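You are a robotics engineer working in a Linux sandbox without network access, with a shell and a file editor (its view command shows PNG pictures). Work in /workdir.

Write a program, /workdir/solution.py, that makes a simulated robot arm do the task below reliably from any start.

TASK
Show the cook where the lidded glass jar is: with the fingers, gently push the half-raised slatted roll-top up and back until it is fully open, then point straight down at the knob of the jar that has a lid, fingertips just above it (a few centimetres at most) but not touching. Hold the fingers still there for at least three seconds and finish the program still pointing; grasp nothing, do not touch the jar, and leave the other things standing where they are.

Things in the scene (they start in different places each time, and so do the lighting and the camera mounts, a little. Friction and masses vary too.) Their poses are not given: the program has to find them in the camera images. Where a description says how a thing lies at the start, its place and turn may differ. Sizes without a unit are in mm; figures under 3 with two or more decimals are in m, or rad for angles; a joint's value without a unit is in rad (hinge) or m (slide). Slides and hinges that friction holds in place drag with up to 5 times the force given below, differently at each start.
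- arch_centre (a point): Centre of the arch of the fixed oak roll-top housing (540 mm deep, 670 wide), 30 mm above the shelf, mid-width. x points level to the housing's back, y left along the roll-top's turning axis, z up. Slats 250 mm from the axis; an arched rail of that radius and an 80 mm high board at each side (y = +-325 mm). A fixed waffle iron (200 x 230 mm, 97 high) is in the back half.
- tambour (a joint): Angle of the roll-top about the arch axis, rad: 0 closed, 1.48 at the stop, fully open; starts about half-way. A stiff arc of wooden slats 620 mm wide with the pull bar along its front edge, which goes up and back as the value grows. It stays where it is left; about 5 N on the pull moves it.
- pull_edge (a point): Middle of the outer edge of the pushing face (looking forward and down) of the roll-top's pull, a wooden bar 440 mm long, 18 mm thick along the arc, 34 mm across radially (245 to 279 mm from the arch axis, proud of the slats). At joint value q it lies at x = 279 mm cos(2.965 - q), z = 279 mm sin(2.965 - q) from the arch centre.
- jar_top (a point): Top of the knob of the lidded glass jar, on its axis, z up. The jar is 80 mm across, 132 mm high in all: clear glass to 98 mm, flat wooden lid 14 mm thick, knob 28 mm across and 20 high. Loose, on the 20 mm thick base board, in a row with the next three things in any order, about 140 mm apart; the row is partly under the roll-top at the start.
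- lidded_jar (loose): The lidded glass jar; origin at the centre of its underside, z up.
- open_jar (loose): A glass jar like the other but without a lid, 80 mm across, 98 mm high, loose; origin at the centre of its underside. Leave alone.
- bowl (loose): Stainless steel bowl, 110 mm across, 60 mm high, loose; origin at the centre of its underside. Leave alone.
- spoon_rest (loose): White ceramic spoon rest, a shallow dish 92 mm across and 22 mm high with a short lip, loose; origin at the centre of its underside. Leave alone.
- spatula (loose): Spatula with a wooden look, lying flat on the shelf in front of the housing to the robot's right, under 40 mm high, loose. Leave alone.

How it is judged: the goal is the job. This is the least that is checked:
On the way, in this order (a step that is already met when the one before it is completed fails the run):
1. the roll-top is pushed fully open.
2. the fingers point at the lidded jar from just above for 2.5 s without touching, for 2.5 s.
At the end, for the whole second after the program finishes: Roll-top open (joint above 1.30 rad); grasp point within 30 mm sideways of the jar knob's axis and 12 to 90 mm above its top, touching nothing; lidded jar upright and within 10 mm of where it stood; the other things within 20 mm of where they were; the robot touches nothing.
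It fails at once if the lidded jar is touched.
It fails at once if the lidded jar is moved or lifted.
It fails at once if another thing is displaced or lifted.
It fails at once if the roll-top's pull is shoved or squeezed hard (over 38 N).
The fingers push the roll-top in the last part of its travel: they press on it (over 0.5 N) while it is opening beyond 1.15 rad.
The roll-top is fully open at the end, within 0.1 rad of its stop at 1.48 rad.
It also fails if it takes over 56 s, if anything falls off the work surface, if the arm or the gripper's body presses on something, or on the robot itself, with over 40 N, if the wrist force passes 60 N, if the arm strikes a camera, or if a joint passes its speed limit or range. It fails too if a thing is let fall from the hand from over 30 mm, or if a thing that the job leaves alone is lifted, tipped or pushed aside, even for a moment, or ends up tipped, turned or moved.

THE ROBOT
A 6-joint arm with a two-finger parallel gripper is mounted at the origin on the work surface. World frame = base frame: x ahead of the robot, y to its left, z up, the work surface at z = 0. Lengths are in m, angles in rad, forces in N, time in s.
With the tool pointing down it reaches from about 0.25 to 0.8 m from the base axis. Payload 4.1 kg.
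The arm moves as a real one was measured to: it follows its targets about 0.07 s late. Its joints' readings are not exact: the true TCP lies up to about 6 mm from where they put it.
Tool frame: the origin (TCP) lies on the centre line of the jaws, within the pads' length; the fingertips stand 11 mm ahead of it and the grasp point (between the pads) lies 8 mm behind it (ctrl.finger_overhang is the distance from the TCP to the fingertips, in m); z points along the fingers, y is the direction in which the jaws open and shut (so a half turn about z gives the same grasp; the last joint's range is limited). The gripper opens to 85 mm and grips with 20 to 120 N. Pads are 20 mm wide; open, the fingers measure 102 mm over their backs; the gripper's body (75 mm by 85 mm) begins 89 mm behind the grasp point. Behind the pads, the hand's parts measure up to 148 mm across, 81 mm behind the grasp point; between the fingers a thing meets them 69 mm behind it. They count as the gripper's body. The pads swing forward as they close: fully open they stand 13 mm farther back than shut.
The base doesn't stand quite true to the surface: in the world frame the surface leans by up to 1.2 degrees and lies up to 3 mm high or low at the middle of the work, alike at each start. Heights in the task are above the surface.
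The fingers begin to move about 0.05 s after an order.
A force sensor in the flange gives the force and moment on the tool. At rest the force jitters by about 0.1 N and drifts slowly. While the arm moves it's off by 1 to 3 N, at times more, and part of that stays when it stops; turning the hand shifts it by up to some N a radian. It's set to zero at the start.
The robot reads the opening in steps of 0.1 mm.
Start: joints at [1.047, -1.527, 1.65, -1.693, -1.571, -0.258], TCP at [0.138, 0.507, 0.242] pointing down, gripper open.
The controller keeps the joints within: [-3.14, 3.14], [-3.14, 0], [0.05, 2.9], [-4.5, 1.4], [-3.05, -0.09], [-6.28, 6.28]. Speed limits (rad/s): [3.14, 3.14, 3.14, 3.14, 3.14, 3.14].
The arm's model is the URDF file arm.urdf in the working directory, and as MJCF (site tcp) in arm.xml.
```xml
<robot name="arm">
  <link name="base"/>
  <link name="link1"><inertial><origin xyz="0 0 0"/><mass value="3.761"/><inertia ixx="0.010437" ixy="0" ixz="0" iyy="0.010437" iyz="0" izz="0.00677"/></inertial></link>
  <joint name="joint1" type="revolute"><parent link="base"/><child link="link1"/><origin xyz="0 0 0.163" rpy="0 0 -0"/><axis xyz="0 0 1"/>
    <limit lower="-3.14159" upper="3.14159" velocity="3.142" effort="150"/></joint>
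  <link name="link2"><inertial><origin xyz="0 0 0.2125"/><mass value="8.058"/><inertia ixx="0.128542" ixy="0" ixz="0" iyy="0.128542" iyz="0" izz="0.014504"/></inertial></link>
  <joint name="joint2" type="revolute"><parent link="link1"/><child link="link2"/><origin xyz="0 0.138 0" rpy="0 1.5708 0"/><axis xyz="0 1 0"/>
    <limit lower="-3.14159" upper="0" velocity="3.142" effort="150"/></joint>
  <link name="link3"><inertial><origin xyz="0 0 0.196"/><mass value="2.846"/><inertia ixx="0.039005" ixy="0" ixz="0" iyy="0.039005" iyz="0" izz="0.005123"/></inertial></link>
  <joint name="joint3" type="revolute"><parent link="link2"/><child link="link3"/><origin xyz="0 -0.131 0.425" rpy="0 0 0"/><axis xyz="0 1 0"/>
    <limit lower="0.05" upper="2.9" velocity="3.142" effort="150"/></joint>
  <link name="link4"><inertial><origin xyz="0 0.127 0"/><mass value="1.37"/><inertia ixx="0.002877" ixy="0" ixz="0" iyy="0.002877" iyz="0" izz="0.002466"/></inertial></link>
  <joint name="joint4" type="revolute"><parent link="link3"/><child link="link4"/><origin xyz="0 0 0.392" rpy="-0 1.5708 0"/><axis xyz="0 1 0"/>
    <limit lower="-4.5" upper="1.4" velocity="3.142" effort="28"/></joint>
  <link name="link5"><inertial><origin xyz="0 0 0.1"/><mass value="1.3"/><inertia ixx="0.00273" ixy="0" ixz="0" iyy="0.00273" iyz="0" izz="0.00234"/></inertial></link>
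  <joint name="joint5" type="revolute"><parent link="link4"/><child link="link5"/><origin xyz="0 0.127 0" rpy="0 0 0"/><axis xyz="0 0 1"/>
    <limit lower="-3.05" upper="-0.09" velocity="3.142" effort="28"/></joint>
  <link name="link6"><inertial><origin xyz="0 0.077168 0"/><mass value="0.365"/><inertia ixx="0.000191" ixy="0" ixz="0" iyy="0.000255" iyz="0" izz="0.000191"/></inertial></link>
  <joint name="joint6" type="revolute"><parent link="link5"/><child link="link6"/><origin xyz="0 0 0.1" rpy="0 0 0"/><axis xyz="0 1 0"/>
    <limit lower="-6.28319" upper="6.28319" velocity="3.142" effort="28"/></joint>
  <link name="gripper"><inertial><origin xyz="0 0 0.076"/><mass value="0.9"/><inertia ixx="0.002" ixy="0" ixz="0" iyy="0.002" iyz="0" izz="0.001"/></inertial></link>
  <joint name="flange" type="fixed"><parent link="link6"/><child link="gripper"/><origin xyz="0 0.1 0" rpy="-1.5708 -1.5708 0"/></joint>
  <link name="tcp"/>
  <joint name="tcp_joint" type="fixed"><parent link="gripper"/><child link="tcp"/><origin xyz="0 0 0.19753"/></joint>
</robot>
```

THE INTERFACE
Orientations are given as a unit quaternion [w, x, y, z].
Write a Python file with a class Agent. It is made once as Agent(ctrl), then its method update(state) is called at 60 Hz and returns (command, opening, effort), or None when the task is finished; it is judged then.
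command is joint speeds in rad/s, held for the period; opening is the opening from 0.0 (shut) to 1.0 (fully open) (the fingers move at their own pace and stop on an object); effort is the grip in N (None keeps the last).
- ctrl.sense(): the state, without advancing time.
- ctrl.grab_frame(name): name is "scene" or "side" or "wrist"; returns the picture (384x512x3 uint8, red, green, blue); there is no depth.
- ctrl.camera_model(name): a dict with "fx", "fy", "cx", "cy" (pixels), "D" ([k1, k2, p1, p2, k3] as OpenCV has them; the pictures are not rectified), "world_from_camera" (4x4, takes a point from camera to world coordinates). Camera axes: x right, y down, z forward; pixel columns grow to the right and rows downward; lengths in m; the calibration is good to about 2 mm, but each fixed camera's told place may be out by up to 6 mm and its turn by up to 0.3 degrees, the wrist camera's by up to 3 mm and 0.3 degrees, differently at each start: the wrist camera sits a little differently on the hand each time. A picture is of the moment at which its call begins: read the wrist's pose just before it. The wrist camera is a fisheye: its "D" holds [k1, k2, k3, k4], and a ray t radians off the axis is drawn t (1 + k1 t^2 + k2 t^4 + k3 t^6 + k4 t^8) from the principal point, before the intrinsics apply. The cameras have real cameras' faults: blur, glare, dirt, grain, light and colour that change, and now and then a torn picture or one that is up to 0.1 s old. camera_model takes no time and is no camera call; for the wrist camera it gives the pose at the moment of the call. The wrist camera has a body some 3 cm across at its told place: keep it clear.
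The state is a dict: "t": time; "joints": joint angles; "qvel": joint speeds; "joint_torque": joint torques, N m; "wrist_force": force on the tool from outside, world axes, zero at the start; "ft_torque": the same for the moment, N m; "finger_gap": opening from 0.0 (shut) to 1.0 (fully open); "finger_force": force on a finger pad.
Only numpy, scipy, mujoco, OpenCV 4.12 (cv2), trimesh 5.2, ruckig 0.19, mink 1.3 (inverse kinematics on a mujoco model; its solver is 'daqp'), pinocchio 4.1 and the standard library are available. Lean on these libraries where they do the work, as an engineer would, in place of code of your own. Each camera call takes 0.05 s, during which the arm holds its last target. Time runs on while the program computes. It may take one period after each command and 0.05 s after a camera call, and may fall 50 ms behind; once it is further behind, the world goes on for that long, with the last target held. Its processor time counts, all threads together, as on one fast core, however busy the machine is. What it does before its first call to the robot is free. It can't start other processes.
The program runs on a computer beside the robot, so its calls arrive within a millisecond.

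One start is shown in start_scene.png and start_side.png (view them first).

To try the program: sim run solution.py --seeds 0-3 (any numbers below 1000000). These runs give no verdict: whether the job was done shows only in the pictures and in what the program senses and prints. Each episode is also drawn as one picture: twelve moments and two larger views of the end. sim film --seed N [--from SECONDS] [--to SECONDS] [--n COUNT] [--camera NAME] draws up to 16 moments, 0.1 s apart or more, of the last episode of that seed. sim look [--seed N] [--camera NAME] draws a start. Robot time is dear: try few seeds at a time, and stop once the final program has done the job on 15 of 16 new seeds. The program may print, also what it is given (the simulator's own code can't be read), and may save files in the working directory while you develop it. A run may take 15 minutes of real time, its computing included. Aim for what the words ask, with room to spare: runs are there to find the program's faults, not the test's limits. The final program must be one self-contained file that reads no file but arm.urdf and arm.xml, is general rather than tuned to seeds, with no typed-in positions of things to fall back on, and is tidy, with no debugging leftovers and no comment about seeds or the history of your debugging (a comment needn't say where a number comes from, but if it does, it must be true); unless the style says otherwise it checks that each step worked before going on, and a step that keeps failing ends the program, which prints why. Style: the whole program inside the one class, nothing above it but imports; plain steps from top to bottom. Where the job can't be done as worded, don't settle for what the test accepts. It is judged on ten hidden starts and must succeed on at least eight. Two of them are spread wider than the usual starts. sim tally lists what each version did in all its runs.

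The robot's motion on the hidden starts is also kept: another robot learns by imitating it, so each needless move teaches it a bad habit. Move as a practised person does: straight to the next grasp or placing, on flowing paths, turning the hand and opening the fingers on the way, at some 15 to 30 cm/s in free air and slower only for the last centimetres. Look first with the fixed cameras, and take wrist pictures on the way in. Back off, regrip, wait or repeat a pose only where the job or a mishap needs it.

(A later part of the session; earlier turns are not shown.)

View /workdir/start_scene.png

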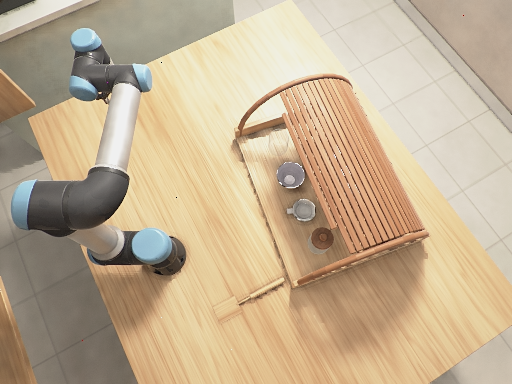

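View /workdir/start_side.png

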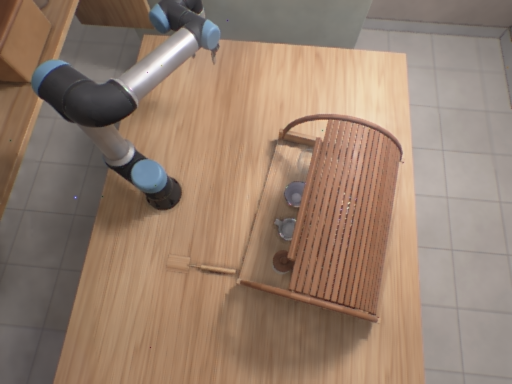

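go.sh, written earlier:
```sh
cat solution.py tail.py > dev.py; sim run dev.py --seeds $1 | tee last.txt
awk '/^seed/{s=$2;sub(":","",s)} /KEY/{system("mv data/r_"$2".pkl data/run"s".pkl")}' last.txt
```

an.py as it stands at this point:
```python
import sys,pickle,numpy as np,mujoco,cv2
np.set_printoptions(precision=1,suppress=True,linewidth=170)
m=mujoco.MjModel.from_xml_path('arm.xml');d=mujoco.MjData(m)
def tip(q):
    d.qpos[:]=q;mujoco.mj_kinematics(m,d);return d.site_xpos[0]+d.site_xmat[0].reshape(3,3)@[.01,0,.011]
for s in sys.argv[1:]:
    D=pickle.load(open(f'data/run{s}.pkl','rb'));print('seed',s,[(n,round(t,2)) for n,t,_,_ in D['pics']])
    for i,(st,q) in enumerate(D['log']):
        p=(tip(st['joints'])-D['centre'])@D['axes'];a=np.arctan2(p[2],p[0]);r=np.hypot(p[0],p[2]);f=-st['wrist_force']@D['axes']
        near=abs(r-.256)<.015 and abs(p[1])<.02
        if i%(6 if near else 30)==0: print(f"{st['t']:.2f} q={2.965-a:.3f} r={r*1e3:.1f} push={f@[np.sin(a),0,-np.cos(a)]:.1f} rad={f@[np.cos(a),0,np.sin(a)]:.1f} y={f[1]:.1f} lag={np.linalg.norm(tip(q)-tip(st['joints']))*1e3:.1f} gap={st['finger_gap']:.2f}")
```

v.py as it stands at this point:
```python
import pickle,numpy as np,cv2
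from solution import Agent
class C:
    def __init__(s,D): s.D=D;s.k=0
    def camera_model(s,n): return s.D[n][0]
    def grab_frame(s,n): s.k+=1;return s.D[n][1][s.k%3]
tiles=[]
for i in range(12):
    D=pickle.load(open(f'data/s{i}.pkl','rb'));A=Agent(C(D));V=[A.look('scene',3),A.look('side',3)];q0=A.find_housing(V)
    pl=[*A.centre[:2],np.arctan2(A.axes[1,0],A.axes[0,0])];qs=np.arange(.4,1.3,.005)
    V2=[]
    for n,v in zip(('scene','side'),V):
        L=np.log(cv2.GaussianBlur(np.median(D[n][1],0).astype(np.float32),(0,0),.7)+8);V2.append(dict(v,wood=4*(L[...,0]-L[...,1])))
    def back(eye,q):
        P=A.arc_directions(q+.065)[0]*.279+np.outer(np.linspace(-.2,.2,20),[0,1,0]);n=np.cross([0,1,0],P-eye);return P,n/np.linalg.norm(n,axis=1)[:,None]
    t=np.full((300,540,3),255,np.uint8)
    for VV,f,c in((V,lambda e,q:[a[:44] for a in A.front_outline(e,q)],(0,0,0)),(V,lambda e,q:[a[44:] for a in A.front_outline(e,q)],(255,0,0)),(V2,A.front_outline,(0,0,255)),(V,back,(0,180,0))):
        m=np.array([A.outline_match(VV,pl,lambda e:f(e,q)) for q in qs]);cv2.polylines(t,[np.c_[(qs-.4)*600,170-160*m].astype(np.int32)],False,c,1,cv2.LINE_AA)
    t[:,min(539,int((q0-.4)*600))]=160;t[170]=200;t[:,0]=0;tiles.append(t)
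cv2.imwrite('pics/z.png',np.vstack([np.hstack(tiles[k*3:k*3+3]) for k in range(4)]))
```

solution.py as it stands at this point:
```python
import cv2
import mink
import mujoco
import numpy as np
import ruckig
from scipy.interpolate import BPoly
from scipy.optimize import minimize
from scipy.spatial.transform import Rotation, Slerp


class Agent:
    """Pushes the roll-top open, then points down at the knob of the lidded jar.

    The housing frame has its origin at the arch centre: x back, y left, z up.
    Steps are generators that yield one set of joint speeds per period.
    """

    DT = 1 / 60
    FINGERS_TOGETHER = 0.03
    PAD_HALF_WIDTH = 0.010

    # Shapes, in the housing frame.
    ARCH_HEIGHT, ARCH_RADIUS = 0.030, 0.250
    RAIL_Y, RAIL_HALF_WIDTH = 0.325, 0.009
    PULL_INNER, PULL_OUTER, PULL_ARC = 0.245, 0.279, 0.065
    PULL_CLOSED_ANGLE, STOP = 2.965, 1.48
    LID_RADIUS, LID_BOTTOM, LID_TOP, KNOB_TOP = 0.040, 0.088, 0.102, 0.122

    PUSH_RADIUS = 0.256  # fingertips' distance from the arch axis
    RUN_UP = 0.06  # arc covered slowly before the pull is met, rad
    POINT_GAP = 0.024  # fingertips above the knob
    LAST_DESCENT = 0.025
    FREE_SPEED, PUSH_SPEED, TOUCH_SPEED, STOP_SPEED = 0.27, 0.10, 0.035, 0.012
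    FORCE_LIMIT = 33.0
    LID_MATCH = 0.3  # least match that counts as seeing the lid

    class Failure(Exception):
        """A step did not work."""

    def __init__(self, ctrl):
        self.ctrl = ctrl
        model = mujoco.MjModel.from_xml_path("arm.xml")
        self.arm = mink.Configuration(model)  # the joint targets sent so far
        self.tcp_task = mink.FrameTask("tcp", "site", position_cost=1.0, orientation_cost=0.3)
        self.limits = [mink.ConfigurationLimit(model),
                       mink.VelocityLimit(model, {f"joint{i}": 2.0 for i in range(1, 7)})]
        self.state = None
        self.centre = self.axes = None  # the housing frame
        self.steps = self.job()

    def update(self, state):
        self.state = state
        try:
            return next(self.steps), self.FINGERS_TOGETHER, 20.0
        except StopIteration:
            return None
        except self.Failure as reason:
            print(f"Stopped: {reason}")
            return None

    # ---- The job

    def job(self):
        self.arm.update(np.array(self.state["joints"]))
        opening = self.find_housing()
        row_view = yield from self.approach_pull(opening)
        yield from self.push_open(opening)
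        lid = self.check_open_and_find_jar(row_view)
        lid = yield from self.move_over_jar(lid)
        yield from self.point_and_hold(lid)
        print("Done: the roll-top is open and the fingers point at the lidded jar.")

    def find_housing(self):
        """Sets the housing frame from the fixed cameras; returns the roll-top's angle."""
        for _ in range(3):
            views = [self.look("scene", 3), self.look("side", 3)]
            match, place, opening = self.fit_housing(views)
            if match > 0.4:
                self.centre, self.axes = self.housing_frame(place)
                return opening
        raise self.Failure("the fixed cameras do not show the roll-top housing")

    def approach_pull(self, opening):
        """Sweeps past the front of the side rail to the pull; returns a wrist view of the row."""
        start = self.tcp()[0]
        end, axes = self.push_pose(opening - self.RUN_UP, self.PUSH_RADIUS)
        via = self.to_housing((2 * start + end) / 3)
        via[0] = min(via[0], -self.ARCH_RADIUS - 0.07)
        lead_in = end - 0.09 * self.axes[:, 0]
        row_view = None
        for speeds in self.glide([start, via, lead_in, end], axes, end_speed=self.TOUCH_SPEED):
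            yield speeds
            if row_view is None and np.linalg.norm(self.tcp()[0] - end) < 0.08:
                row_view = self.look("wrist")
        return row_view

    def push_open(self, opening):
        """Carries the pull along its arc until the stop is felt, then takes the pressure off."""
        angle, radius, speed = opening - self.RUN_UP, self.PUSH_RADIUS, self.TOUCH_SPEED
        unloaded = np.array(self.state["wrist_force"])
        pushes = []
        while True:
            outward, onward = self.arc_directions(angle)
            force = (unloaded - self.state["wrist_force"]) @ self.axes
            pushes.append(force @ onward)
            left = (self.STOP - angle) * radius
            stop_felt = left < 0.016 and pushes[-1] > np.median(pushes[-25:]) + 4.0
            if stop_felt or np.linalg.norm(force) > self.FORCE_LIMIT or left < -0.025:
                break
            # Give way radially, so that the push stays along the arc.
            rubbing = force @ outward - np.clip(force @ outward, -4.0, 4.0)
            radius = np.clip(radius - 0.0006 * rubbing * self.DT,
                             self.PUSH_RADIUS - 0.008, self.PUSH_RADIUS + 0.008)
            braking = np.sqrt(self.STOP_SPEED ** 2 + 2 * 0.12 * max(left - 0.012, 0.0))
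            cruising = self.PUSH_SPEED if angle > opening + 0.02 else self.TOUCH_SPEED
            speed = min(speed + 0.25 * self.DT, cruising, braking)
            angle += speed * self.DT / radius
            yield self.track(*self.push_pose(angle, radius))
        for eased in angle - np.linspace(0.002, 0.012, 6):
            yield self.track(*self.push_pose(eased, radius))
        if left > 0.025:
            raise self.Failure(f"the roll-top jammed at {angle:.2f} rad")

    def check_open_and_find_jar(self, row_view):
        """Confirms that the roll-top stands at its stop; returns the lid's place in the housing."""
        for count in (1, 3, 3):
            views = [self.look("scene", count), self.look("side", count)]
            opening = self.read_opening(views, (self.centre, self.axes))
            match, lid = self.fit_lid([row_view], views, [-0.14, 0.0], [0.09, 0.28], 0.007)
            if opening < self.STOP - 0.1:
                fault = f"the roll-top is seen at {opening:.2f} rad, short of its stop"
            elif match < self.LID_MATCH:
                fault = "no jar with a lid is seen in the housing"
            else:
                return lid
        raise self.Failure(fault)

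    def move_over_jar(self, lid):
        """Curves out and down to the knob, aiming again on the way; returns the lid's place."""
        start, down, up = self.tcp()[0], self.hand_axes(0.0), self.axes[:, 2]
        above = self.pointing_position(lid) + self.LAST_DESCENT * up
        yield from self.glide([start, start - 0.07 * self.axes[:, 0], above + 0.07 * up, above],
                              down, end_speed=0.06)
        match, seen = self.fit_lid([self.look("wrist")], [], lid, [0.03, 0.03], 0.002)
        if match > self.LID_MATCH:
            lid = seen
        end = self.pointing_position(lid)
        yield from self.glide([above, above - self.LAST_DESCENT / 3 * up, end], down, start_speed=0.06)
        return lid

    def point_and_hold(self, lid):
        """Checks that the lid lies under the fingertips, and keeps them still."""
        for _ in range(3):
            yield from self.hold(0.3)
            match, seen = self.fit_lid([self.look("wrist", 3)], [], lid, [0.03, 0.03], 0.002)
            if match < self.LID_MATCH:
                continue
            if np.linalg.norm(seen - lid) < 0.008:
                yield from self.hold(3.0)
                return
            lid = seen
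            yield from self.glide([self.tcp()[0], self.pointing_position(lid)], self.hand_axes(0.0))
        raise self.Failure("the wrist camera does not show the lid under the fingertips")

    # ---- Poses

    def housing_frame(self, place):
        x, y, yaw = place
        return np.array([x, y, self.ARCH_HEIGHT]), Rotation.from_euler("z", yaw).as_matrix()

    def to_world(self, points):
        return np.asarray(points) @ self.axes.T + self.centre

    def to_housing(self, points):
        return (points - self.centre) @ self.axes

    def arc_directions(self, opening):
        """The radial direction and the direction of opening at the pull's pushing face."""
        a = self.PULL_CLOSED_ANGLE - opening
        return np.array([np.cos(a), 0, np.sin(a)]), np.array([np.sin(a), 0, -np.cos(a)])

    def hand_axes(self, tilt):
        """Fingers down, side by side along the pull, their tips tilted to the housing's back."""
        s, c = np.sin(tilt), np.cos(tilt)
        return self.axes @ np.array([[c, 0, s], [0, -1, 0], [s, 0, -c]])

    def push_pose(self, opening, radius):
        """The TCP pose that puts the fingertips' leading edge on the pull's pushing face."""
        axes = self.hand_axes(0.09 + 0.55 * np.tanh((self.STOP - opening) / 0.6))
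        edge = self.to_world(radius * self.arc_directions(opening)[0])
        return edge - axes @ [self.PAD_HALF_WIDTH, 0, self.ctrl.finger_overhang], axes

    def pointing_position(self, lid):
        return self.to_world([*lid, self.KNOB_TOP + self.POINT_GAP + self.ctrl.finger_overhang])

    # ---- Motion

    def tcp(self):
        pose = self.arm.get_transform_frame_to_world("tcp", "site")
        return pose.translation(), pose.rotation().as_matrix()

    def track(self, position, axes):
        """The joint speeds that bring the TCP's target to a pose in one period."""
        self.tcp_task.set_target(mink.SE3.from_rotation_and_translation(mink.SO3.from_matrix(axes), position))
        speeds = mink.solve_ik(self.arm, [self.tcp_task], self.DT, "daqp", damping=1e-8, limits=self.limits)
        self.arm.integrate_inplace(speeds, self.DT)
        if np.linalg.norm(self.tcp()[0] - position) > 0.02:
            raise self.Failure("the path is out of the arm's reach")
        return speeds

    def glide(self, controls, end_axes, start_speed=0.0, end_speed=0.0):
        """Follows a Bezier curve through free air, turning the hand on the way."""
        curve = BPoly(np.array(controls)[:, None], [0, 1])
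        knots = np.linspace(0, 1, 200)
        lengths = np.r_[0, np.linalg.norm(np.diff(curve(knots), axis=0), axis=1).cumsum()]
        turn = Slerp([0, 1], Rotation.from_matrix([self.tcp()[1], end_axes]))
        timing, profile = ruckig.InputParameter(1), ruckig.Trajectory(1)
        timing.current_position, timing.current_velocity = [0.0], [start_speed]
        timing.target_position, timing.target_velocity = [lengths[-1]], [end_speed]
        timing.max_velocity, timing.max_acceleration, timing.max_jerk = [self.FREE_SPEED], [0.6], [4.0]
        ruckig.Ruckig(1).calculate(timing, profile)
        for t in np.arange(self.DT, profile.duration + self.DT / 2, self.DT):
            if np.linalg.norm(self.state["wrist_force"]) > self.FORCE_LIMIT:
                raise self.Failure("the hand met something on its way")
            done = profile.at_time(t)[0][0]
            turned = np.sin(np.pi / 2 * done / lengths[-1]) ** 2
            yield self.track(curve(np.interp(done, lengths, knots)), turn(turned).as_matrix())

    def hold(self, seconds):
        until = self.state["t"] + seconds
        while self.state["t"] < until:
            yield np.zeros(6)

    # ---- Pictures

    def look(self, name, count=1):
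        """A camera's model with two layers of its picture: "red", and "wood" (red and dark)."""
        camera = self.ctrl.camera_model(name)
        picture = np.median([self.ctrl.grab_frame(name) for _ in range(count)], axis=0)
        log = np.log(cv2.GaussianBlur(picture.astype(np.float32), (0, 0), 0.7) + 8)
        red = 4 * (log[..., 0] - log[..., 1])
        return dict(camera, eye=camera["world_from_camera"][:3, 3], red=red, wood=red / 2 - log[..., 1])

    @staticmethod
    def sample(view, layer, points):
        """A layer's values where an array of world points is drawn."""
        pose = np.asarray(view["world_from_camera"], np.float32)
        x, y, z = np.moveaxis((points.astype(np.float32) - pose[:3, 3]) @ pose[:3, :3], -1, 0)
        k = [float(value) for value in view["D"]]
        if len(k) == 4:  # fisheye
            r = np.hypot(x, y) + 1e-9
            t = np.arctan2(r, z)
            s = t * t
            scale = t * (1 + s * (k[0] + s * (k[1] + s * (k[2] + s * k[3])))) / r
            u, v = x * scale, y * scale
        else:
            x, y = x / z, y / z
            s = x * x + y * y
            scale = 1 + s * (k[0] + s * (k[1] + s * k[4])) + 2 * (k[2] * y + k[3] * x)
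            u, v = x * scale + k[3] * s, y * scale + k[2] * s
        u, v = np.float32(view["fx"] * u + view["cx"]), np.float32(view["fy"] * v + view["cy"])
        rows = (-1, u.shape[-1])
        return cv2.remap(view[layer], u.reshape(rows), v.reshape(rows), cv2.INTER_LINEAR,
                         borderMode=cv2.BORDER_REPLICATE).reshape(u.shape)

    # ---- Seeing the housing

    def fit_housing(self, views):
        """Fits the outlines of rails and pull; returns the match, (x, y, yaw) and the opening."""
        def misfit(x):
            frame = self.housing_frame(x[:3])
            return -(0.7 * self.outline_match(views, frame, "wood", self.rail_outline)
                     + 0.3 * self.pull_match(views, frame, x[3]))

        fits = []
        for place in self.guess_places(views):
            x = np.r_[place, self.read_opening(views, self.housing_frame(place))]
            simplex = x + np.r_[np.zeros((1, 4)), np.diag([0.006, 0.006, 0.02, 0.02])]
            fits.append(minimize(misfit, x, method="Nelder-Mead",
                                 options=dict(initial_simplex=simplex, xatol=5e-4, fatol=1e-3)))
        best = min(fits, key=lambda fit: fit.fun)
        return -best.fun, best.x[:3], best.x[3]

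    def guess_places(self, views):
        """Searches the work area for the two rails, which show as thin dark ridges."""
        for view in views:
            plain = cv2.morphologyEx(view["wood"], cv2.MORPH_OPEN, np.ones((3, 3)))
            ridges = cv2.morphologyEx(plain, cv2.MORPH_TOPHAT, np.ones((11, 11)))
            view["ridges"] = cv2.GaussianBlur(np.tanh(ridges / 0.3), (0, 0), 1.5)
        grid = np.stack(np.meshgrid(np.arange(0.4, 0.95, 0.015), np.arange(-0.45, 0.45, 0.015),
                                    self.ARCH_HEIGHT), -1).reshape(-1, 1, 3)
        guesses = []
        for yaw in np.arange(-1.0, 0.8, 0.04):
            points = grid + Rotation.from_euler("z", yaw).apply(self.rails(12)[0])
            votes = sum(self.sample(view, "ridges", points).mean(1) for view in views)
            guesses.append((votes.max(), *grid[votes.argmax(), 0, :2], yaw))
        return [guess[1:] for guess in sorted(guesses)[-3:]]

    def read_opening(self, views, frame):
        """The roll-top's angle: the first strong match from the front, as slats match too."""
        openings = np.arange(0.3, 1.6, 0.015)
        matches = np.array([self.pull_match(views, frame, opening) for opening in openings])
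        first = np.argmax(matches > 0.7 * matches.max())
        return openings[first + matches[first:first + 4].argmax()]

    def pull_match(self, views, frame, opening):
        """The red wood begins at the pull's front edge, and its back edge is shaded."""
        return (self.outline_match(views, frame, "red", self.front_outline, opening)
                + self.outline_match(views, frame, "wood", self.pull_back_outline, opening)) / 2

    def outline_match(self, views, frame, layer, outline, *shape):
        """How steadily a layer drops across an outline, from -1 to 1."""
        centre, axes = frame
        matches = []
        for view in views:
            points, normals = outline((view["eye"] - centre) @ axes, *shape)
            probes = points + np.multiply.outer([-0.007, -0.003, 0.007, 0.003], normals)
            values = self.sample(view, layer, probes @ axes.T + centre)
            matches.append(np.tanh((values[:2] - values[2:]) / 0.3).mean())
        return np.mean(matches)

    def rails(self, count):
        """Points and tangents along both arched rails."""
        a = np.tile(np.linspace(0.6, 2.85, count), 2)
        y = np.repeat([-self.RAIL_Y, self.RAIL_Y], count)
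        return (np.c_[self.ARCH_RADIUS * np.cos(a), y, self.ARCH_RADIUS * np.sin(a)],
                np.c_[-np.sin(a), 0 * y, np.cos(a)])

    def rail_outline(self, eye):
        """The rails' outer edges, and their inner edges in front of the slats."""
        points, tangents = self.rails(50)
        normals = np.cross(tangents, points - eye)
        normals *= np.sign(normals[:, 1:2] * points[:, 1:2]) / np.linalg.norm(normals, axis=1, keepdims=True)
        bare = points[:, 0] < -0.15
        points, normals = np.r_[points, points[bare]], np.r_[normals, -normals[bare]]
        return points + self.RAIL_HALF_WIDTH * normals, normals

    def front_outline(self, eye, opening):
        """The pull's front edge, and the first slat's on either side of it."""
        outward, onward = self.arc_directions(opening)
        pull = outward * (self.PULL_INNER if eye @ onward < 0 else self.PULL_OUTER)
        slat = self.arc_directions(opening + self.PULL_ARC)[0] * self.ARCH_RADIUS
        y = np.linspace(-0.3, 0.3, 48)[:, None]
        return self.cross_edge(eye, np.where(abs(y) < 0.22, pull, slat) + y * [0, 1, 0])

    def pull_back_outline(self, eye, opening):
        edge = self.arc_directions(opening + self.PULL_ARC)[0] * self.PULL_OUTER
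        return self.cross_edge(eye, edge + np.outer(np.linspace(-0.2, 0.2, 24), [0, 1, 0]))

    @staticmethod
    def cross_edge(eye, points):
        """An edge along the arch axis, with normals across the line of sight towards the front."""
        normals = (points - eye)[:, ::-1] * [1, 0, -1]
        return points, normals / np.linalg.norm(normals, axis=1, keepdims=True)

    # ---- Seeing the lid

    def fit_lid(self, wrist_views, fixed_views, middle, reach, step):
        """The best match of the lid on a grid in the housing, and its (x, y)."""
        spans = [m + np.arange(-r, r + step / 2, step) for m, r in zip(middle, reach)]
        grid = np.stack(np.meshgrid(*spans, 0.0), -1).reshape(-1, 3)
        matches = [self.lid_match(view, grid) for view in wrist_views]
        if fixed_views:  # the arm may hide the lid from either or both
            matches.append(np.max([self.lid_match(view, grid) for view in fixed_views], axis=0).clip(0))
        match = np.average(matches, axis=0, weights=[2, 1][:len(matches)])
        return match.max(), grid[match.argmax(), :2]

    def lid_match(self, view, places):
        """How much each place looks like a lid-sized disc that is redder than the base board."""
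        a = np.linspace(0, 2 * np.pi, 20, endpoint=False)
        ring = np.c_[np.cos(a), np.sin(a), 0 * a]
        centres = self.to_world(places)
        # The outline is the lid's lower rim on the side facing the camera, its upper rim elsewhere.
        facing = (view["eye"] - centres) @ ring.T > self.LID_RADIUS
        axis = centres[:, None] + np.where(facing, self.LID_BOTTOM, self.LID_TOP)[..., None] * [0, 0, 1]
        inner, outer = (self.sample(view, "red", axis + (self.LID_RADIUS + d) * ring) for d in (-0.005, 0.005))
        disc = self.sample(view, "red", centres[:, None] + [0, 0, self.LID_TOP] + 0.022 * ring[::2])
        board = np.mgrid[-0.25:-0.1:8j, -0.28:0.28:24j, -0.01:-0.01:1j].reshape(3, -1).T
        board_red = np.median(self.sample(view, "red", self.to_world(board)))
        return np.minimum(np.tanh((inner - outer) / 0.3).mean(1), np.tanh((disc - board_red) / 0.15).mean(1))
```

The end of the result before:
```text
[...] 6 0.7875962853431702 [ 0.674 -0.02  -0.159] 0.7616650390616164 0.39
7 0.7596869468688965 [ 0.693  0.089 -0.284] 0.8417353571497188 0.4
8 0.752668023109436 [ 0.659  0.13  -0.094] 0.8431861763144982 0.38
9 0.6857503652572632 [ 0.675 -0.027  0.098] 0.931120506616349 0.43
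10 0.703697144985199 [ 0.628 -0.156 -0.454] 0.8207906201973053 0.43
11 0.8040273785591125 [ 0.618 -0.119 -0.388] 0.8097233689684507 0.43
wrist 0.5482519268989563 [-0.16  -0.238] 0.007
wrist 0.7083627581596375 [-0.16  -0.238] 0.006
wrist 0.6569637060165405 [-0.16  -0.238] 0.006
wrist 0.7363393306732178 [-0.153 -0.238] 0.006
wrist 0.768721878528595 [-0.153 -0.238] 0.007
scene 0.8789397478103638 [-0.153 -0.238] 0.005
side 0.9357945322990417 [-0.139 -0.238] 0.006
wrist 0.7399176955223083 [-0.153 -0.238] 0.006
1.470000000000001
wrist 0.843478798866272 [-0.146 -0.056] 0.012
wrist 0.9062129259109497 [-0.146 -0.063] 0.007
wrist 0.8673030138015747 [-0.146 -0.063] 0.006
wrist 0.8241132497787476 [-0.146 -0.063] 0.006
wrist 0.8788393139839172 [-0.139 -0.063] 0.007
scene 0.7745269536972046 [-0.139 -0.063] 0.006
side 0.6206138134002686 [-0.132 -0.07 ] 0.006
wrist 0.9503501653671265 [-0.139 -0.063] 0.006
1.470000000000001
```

```bash
cd /workdir; sed -i 's/self.glide(\[start, via, lead_in, end\], axes, end_speed/self.glide([start, self.to_world(via), lead_in, end], axes, end_speed/' solution.py; grep -n "to_world(via)" solution.py
cat >> tail.py <<'E'
    def fit_lid(s,*a):
        r=super().fit_lid(*a);print('lid t=%.2f match %.2f'%(s.state['t'],r[0]),r[1].round(3));return r
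    def fit_housing(s,*a):
        r=super().fit_housing(*a);print('housing %.2f'%r[0],r[1].round(3),'q %.3f'%r[2]);return r
    def read_opening(s,*a):
        r=super().read_opening(*a)
        if s.centre is not None: print('open %.3f'%r)
        return r
E
sh go.sh 4-7
```

```text
91:        for speeds in self.glide([start, self.to_world(via), lead_in, end], axes, end_speed=self.TOUCH_SPEED):
seed 4: ran (9.48 s, 0.28 s of it while the program computed)
  peaks (forces smoothed over 0.04 s; joint_speed as a share of its limit): {'wrist_N': 9.09, 'joint_speed': 0.28}
  printed:
    housing 0.74 [ 0.645  0.002 -0.011] q 0.858
    open 1.275
    lid t=7.33 match 0.56 [-0.118  0.07 ]
    open 1.275
    lid t=7.33 match 0.56 [-0.118  0.07 ]
    open 1.275
    lid t=7.33 match 0.56 [-0.118  0.07 ]
    Stopped: the roll-top is seen at 1.28 rad, short of its stop
    KEY 1940089
seed 5: ran (14.2 s, 0.27 s of it while the program computed)
  peaks (forces smoothed over 0.04 s; joint_speed as a share of its limit): {'wrist_N': 8.76, 'joint_speed': 0.22}
  printed:
    housing 0.75 [ 0.688 -0.003 -0.306] q 0.798
    open 1.485
    lid t=7.27 match 0.87 [-0.139 -0.203]
    lid t=8.93 match 0.90 [-0.133 -0.207]
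    lid t=9.75 match 0.77 [-0.135 -0.205]
    Done: the roll-top is open and the fingers point at the lidded jar.
    KEY 1842379
seed 6: ran (11.91 s, 0.29 s of it while the program computed)
  peaks (forces smoothed over 0.04 s; joint_speed as a share of its limit): {'wrist_N': 28.89, 'joint_speed': 0.24}
  printed:
    housing 0.79 [ 0.674 -0.02  -0.159] q 0.762
    open 1.485
    lid t=7.14 match 0.40 [-0.23   0.273]
    lid t=9.18 match 0.41 [-0.218  0.303]
    lid t=10.11 match 0.40 [-0.2    0.331]
    Stopped: the hand met something on its way
    KEY 1795640
seed 7: ran (12.12 s, 0.28 s of it while the program computed)
  peaks (forces smoothed over 0.04 s; joint_speed as a share of its limit): {'wrist_N': 8.9, 'joint_speed': 0.23}
  printed:
    housing 0.76 [ 0.693  0.089 -0.284] q 0.842
    open 1.485
    lid t=7.05 match 0.56 [-0.23   0.266]
    lid t=9.08 match 0.27 [-0.206  0.296]
    lid t=9.90 match 0.28 [-0.204  0.272]
    lid t=10.22 match 0.27 [-0.204  0.272]
    lid t=10.52 match 0.26 [-0.204  0.272]
    Stopped: the wrist camera does not show the lid under the fingertips
    KEY 1721728
seed 4 drawn, picture: /workdir/pics/film_18_4.png
seed 5 drawn, picture: /workdir/pics/film_18_5.png
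seed 6 drawn, picture: /workdir/pics/film_18_6.png
seed 7 drawn, picture: /workdir/pics/film_18_7.png
4 run
```

```bash
cd /workdir; cat > v.py <<'E'
import pickle,sys,numpy as np,cv2
from solution import Agent
class C:
    def __init__(s,m,f): s.m,s.f=m,f
    def camera_model(s,n): return s.m
    def grab_frame(s,n): return s.f
A=Agent(None);rows=[]
for s in sys.argv[1:]:
    D=pickle.load(open(f'data/run{s}.pkl','rb'));A.centre,A.axes=D['centre'],D['axes'];P=D['pics'];V=[]
    for n,t,m,f in P[6:9]: A.ctrl=C(m,f);V.append(A.look(n))
    r=V[0]['red'];r=np.clip(128+(r-np.median(r))*200,0,255).astype(np.uint8)
    rows.append(np.hstack([P[6][3],np.dstack([r]*3),P[7][3],P[8][3]]))
    print(s,np.round([A.pull_match(V[1:],(A.centre,A.axes),q) for q in np.arange(1.2,1.6,.015)],2))
cv2.imwrite('pics/z.png',np.vstack(rows)[...,::-1])
E
python v.py 4 5 6 7; python an.py 4 | sed -n '30,48p'
```

View /workdir/pics/z.png

```text
4 [ 0.05  0.07  0.07  0.11  0.2   0.23  0.06  0.04  0.06  0.17  0.21  0.15
  0.12  0.01 -0.07 -0.11 -0.04  0.06  0.12  0.13  0.13  0.12 -0.06 -0.2
 -0.14 -0.01  0.05]
5 [-0.01 -0.01  0.03  0.05  0.1   0.09  0.1   0.12  0.1   0.07  0.03  0.01
  0.09  0.07 -0.04 -0.16 -0.13  0.02  0.23  0.34  0.31  0.13 -0.08 -0.2
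 -0.07  0.13  0.18]
6 [ 0.05  0.09  0.07  0.07  0.12  0.1  -0.02 -0.08 -0.06  0.12  0.16  0.12
  0.06  0.03  0.07  0.12  0.12  0.14  0.31  0.43  0.41  0.28  0.05 -0.05
  0.02  0.17  0.13]
7 [-0.15 -0.15 -0.06  0.07  0.07  0.04  0.08  0.13  0.07  0.04  0.05  0.18
  0.21  0.12  0.03 -0.    0.04  0.2   0.35  0.36  0.22  0.03 -0.08 -0.08
  0.02  0.13  0.09]
5.43 q=1.349 r=256.4 push=2.6 rad=-0.9 y=-7.2 lag=5.3 gap=0.03
5.53 q=1.375 r=256.3 push=1.5 rad=-0.4 y=-6.5 lag=4.3 gap=0.03
5.63 q=1.397 r=256.3 push=1.0 rad=-1.2 y=-7.0 lag=3.4 gap=0.03
5.73 q=1.414 r=256.3 push=0.9 rad=-1.4 y=-6.4 lag=2.5 gap=0.03
5.83 q=1.426 r=256.3 push=1.0 rad=-1.3 y=-6.3 lag=1.5 gap=0.03
5.93 q=1.433 r=256.4 push=1.6 rad=-1.0 y=-6.7 lag=0.9 gap=0.03
6.03 q=1.438 r=256.4 push=0.8 rad=-0.7 y=-6.8 lag=0.9 gap=0.03
6.13 q=1.443 r=256.4 push=1.2 rad=-0.6 y=-7.1 lag=1.0 gap=0.03
6.23 q=1.447 r=256.4 push=1.0 rad=-1.1 y=-6.5 lag=1.0 gap=0.03
6.33 q=1.452 r=256.4 push=1.7 rad=-1.5 y=-6.2 lag=1.0 gap=0.03
6.43 q=1.457 r=256.4 push=1.5 rad=-1.0 y=-6.0 lag=1.0 gap=0.03
6.53 q=1.461 r=256.4 push=1.1 rad=-1.2 y=-6.5 lag=1.0 gap=0.03
6.63 q=1.466 r=256.4 push=1.2 rad=-1.5 y=-6.1 lag=1.0 gap=0.03
6.73 q=1.471 r=256.4 push=0.6 rad=-1.2 y=-7.0 lag=1.0 gap=0.03
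6.83 q=1.475 r=256.4 push=0.7 rad=-1.2 y=-6.9 lag=1.0 gap=0.03
6.93 q=1.480 r=256.4 push=0.3 rad=-1.3 y=-7.0 lag=1.0 gap=0.03
7.03 q=1.485 r=256.4 push=1.2 rad=-1.2 y=-6.6 lag=1.0 gap=0.03
7.13 q=1.490 r=256.4 push=0.7 rad=-1.1 y=-6.4 lag=1.0 gap=0.03
7.23 q=1.494 r=256.4 push=6.6 rad=-3.8 y=-7.0 lag=0.4 gap=0.03
```

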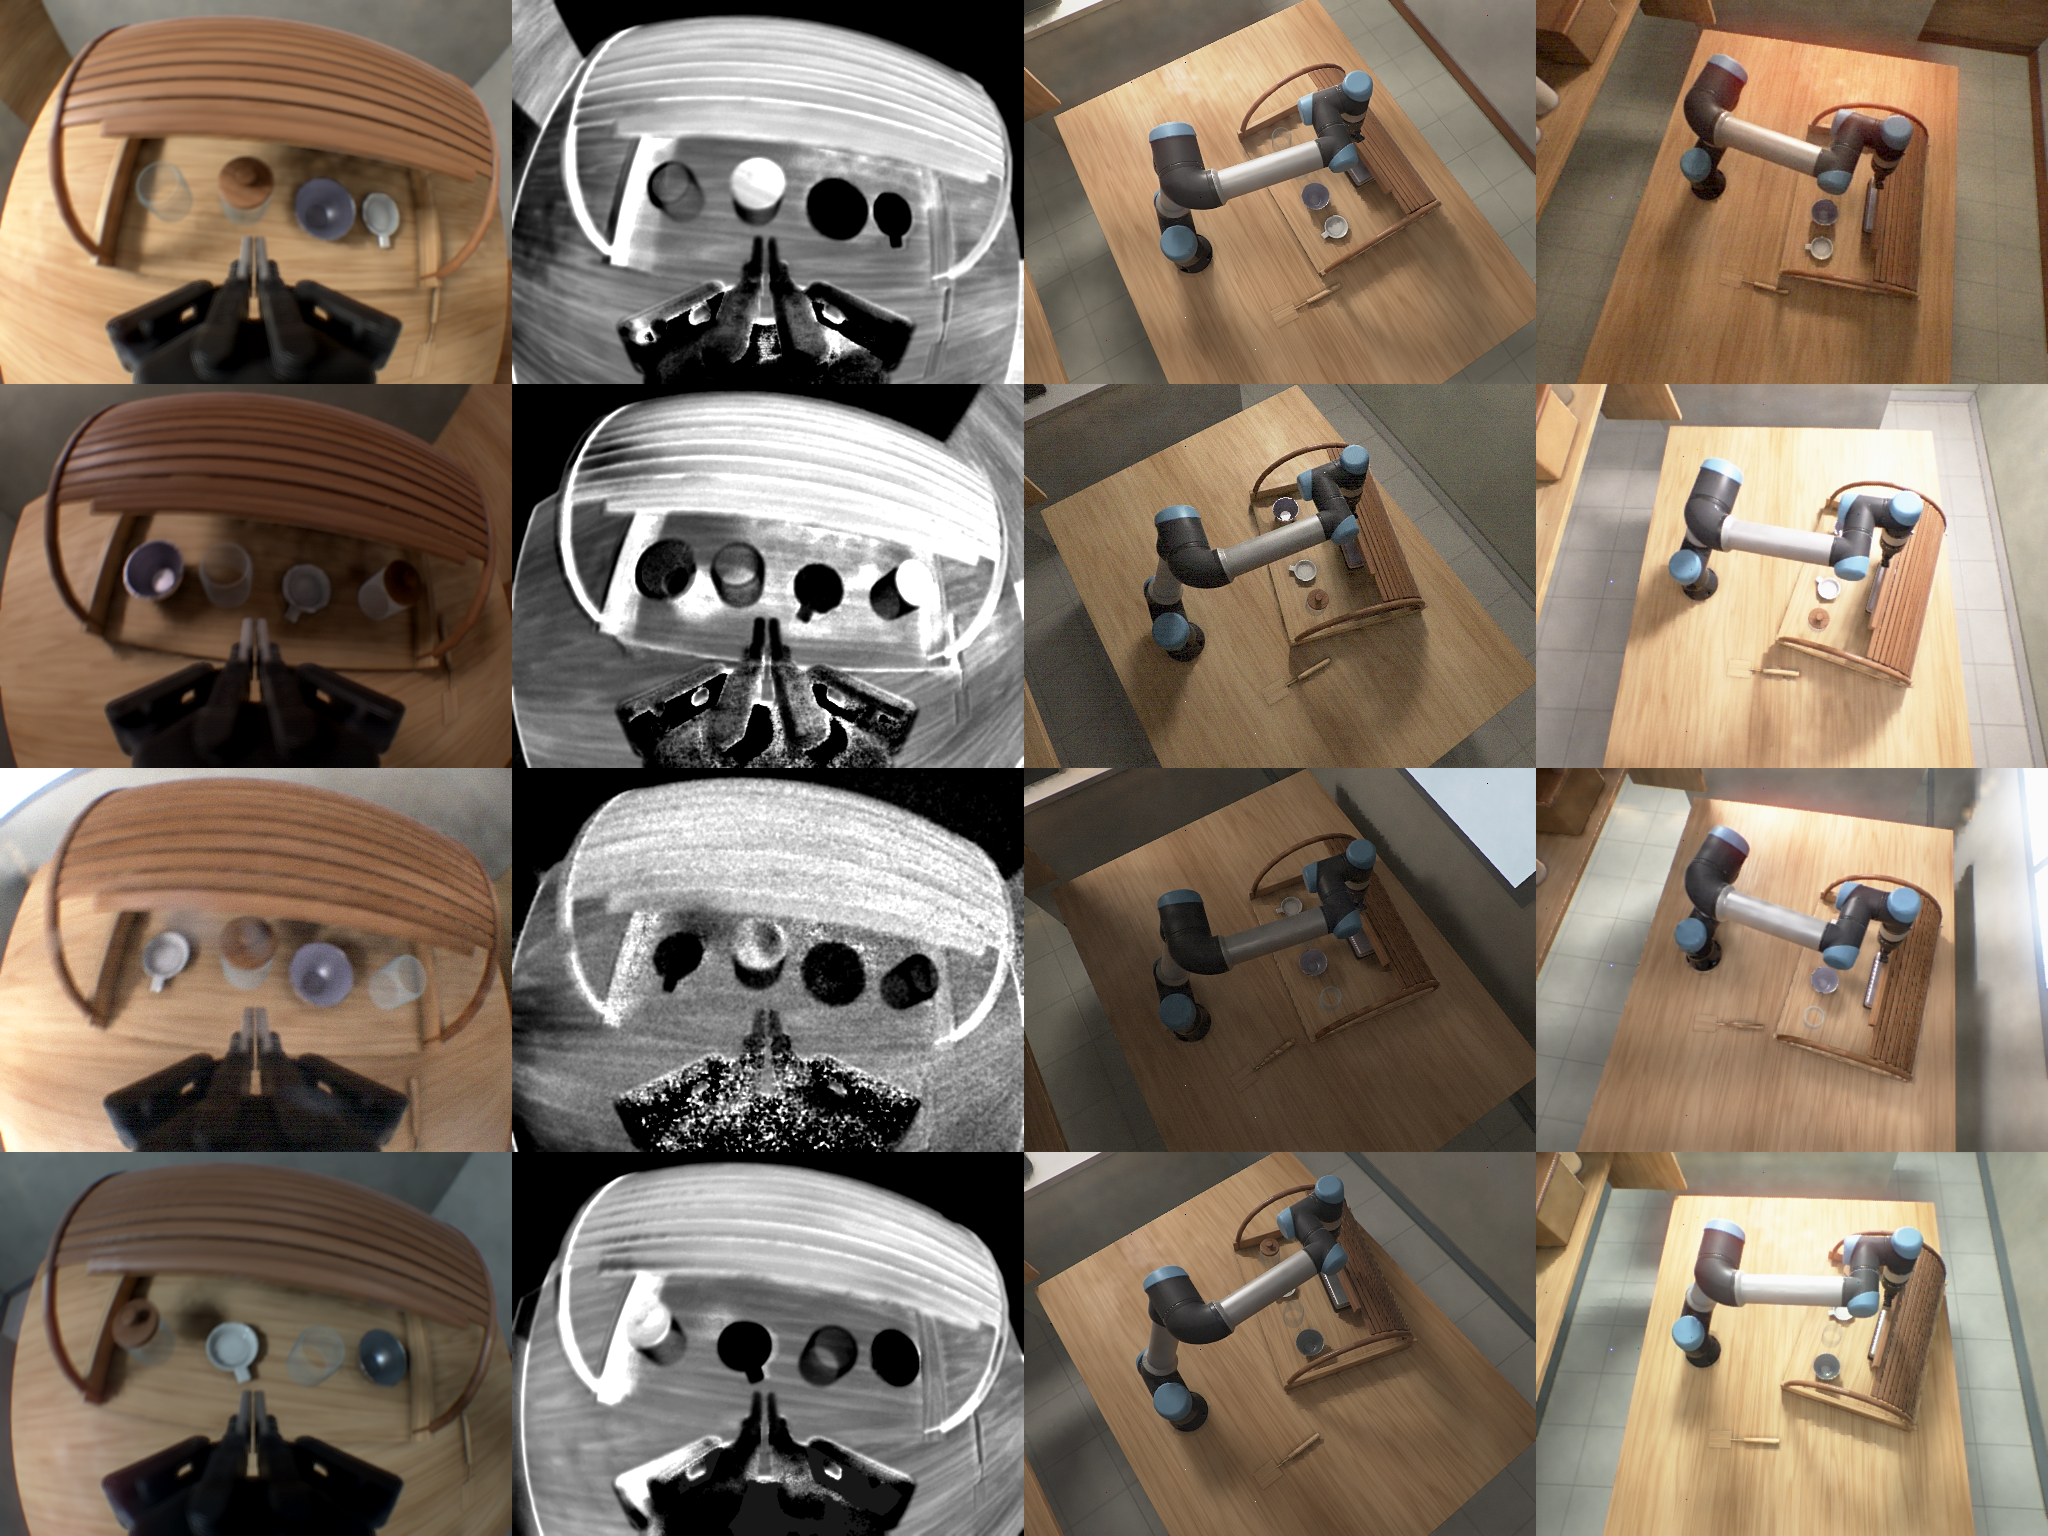

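```bash
cd /workdir; python - <<'E'
s=open('solution.py').read()
i=s.index('    # ---- Seeing the lid')
s=s[:i]+'''    # ---- Seeing the lid

    def fit_lid(self, views, near=None):
        """The lid's best match and its (x, y): in the housing's front half, or near a guess."""
        low, high, step = np.array([-0.21, -0.27]), np.array([-0.06, 0.27]), 0.005
        if near is not None:
            low, high, step = np.maximum(low, near - 0.03), np.minimum(high, near + 0.03), 0.002
        grid = np.mgrid[low[0]:high[0]:step, low[1]:high[1]:step]
        places = grid.reshape(2, -1).T
        maps = [self.lid_match(view, places).reshape(grid.shape[1:]) for view in views]
        # Views disagree by some millimetres and some are blocked, so the best two count.
        pooled = [(m + 3 * cv2.dilate(m, np.ones((3, 3)))) / 4 for m in maps]
        match = np.sort(pooled, axis=0)[-2:].mean(0)
        return match.max(), places[match.argmax()]

    def lid_match(self, view, places):
        """How much each place shows a round, lid-sized rim filled with red wood, from 0 to 1."""
        a = np.linspace(0, 2 * np.pi, 24, endpoint=False)
        radial, around = np.c_[np.cos(a), np.sin(a), 0 * a], np.c_[-np.sin(a), np.cos(a), 0 * a]
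        centres = self.to_world(np.insert(places, 2, self.LID_TOP, axis=1))[:, None]
        # The outline is the lid's lower rim on the side facing the camera, its upper rim elsewhere.
        facing = ((view["eye"] - centres) * radial).sum(-1, keepdims=True) > self.LID_RADIUS
        rim = centres + self.LID_RADIUS * radial - facing * [0, 0, self.LID_THICKNESS]
        across, along = (
            np.linalg.norm(self.sample(view, "colour", rim + d) - self.sample(view, "colour", rim - d), axis=-1)
            for d in (0.004 * radial, 0.004 * around))
        roundness = ((across - along) / (across + along + 0.1)).mean(1)
        board = np.mgrid[-0.25:-0.1:8j, -0.28:0.28:24j, -0.01:-0.01:1j].reshape(3, -1).T
        board_red = np.median(self.sample(view, "red", self.to_world(board)))
        disc = self.sample(view, "red", centres + np.r_[0.020 * radial[::3], 0.033 * radial[::2]])
        redness = np.tanh((disc - board_red) / 0.15).mean(1)
        return roundness.clip(0) * redness.clip(0)
'''
s=s.replace('LID_RADIUS, LID_BOTTOM, LID_TOP, KNOB_TOP = 0.040, 0.088,','LID_RADIUS, LID_THICKNESS, LID_TOP, KNOB_TOP = 0.040, 0.014,')
s=s.replace('''red=red, wood=red / 2 - log[..., 1])''','''red=red,
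                    wood=red / 2 - log[..., 1], colour=np.dstack([red, log[..., 1]]))''')
s=s.replace('''with two layers of its picture: "red", and "wood" (red and dark)."""''','''with layers of its picture: red, wood (red and dark) and colour."""''')
s=s.replace('.reshape(u.shape)','.reshape(u.shape + view[layer].shape[2:])')
open('solution.py','w').write(s)
E
cat > off2.py <<'E'
import pickle,sys,time,numpy as np
from solution import Agent
np.set_printoptions(precision=3,suppress=True,linewidth=170)
class C:
    def __init__(s,m,f): s.m,s.f=m,f
    def camera_model(s,n): return s.m
    def grab_frame(s,n): return s.f
G={2:(-.153,-.238),3:(-.14,-.063),4:(-.118,.07),5:(-.135,-.205),6:(-.13,.06),7:(-.135,.225)}
A=Agent(None);pl=np.mgrid[-.21:-.06:.005,-.27:.27:.005].reshape(2,-1).T
for s,g in G.items():
    D=pickle.load(open(f'data/run{s}.pkl','rb'));A.centre,A.axes=D['centre'],D['axes'];last=None;near=np.linalg.norm(pl-g,axis=1)<.035
    for n,t,m,f in D['pics'][6:]:
        if last and last[0]==n and t-last[1]<.1: last=(n,t);continue
        last=(n,t);A.ctrl=C(m,f);v=A.look(n);o=[]
        for A.LID_RADIUS in(.038,.042,.044,.040):
            t0=time.time();M=A.lid_match(v,pl);t0=time.time()-t0;o.append(M[near].max())
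        print(s,n,round(t,1),np.array(o)[[0,3,1,2]],pl[near][M[near].argmax()],'false %.2f'%M[~near].max(),pl[~near][M[~near].argmax()],round(t0,3))
E
python off2.py
```

```text
2 wrist 2.5 [0.41  0.322 0.256 0.225] [-0.16 -0.24] false 0.15 [-0.13 -0.14] 0.015
2 wrist 2.9 [0.529 0.4   0.321 0.295] [-0.16 -0.24] false 0.15 [-0.115 -0.17 ] 0.014
2 wrist 3.2 [0.524 0.379 0.325 0.235] [-0.155 -0.235] false 0.15 [-0.105 -0.18 ] 0.016
2 wrist 3.5 [0.59  0.45  0.316 0.212] [-0.155 -0.24 ] false 0.26 [-0.065  0.235] 0.016
2 wrist 3.7 [0.535 0.437 0.308 0.251] [-0.155 -0.24 ] false 0.16 [-0.105 -0.135] 0.015
2 scene 8.2 [0.743 0.739 0.672 0.521] [-0.15 -0.24] false 0.18 [-0.19   0.265] 0.013
2 side 8.3 [0.69  0.688 0.613 0.494] [-0.14 -0.24] false 0.13 [-0.12 -0.26] 0.013
2 wrist 8.3 [0.554 0.406 0.261 0.211] [-0.15 -0.24] false 0.18 [-0.185 -0.27 ] 0.017
3 wrist 2.7 [0.54  0.477 0.366 0.302] [-0.15 -0.06] false 0.23 [-0.07  -0.185] 0.016
3 wrist 3.2 [0.619 0.485 0.325 0.316] [-0.145 -0.06 ] false 0.34 [-0.085 -0.13 ] 0.016
3 wrist 3.5 [0.572 0.511 0.399 0.314] [-0.145 -0.06 ] false 0.30 [-0.075  0.245] 0.017
3 wrist 3.7 [0.55  0.513 0.41  0.338] [-0.145 -0.06 ] false 0.25 [-0.085  0.24 ] 0.016
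3 wrist 4.0 [0.638 0.509 0.43  0.325] [-0.14 -0.06] false 0.18 [-0.21   0.245] 0.017
3 scene 8.4 [0.619 0.576 0.485 0.35 ] [-0.135 -0.065] false 0.17 [-0.085  0.26 ] 0.013
3 side 8.5 [0.521 0.511 0.5   0.454] [-0.135 -0.065] false 0.14 [-0.075  0.255] 0.013
3 wrist 8.5 [0.709 0.662 0.537 0.395] [-0.14  -0.065] false 0.17 [-0.075  0.23 ] 0.018
4 wrist 2.9 [0.702 0.655 0.489 0.327] [-0.12  0.07] false 0.23 [-0.095 -0.205] 0.018
4 scene 7.3 [0. 0. 0. 0.] [-0.15  0.06] false 0.20 [-0.07   0.255] 0.015
4 side 7.4 [0. 0. 0. 0.] [-0.15  0.06] false 0.23 [-0.2   0.25] 0.014
4 scene 7.4 [0. 0. 0. 0.] [-0.15  0.06] false 0.20 [-0.07  0.26] 0.015
4 side 7.6 [0. 0. 0. 0.] [-0.15  0.06] false 0.21 [-0.2    0.245] 0.015
4 scene 7.7 [0. 0. 0. 0.] [-0.15  0.06] false 0.25 [-0.07   0.255] 0.015
4 side 7.9 [0. 0. 0. 0.] [-0.15  0.06] false 0.23 [-0.2    0.245] 0.015
4 scene 8.0 [0. 0. 0. 0.] [-0.15  0.06] false 0.20 [-0.07  0.26] 0.014
4 side 8.1 [0. 0. 0. 0.] [-0.15  0.06] false 0.25 [-0.2   0.25] 0.014
4 wrist 8.1 [0.086 0.068 0.091 0.1  ] [-0.13   0.095] false 0.13 [-0.125  0.015] 0.017
5 wrist 2.8 [0.608 0.516 0.443 0.368] [-0.14  -0.205] false 0.28 [-0.21  -0.245] 0.017
5 scene 7.3 [0.61  0.609 0.484 0.346] [-0.135 -0.21 ] false 0.15 [-0.21   0.255] 0.014
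5 side 7.3 [0.66  0.675 0.625 0.571] [-0.135 -0.205] false 0.16 [-0.13 -0.25] 0.014
5 wrist 8.9 [0.585 0.48  0.386 0.266] [-0.135 -0.21 ] false 0.20 [-0.145 -0.25 ] 0.017
5 wrist 9.8 [0.363 0.269 0.237 0.228] [-0.13 -0.21] false 0.24 [-0.145 -0.25 ] 0.017
5 scene 12.8 [0.273 0.234 0.209 0.205] [-0.135 -0.21 ] false 0.17 [-0.09 -0.27] 0.014
5 side 12.8 [0.441 0.44  0.41  0.37 ] [-0.135 -0.205] false 0.21 [-0.19  0.11] 0.015
5 wrist 12.8 [0.366 0.285 0.249 0.219] [-0.13 -0.21] false 0.22 [-0.145 -0.25 ] 0.017
6 wrist 2.9 [0.268 0.253 0.239 0.182] [-0.135  0.055] false 0.16 [-0.125  0.245] 0.016
6 scene 7.1 [0. 0. 0. 0.] [-0.165  0.06 ] false 0.16 [-0.2   0.26] 0.014
6 side 7.2 [0. 0. 0. 0.] [-0.165  0.06 ] false 0.17 [-0.2  -0.15] 0.014
6 wrist 9.2 [0.512 0.468 0.373 0.304] [-0.135  0.055] false 0.12 [-0.07 -0.18] 0.017
6 wrist 10.1 [0.586 0.497 0.379 0.319] [-0.135  0.055] false 0.14 [-0.075 -0.16 ] 0.016
6 scene 10.5 [0.554 0.53  0.462 0.327] [-0.125  0.07 ] false 0.12 [-0.21   0.265] 0.013
6 side 10.5 [0.588 0.534 0.418 0.308] [-0.125  0.065] false 0.14 [-0.11  0.09] 0.013
6 wrist 10.6 [0.567 0.549 0.422 0.325] [-0.13  0.06] false 0.16 [-0.07 -0.17] 0.016
7 wrist 2.6 [0.591 0.594 0.501 0.357] [-0.135  0.22 ] false 0.16 [-0.21  0.24] 0.014
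7 scene 7.0 [0.545 0.534 0.413 0.273] [-0.135  0.225] false 0.22 [-0.21  0.25] 0.012
7 side 7.1 [0.061 0.06  0.058 0.044] [-0.165  0.235] false 0.08 [-0.19  0.22] 0.013
7 wrist 9.1 [0.582 0.603 0.504 0.39 ] [-0.135  0.215] false 0.11 [-0.145  0.19 ] 0.017
7 wrist 9.9 [0.608 0.615 0.522 0.435] [-0.135  0.215] false 0.10 [-0.135  0.19 ] 0.017
7 wrist 10.2 [0.602 0.602 0.521 0.434] [-0.135  0.215] false 0.11 [-0.135  0.19 ] 0.017
7 wrist 10.5 [0.612 0.607 0.517 0.432] [-0.135  0.215] false 0.10 [-0.11  0.19] 0.017
7 scene 10.7 [0.534 0.522 0.408 0.252] [-0.135  0.225] false 0.16 [-0.21   0.245] 0.015
7 side 10.7 [0.571 0.562 0.516 0.427] [-0.14  0.23] false 0.21 [-0.08   0.105] 0.014
7 wrist 10.8 [0.597 0.61  0.514 0.427] [-0.135  0.215] false 0.09 [-0.155  0.195] 0.017
```

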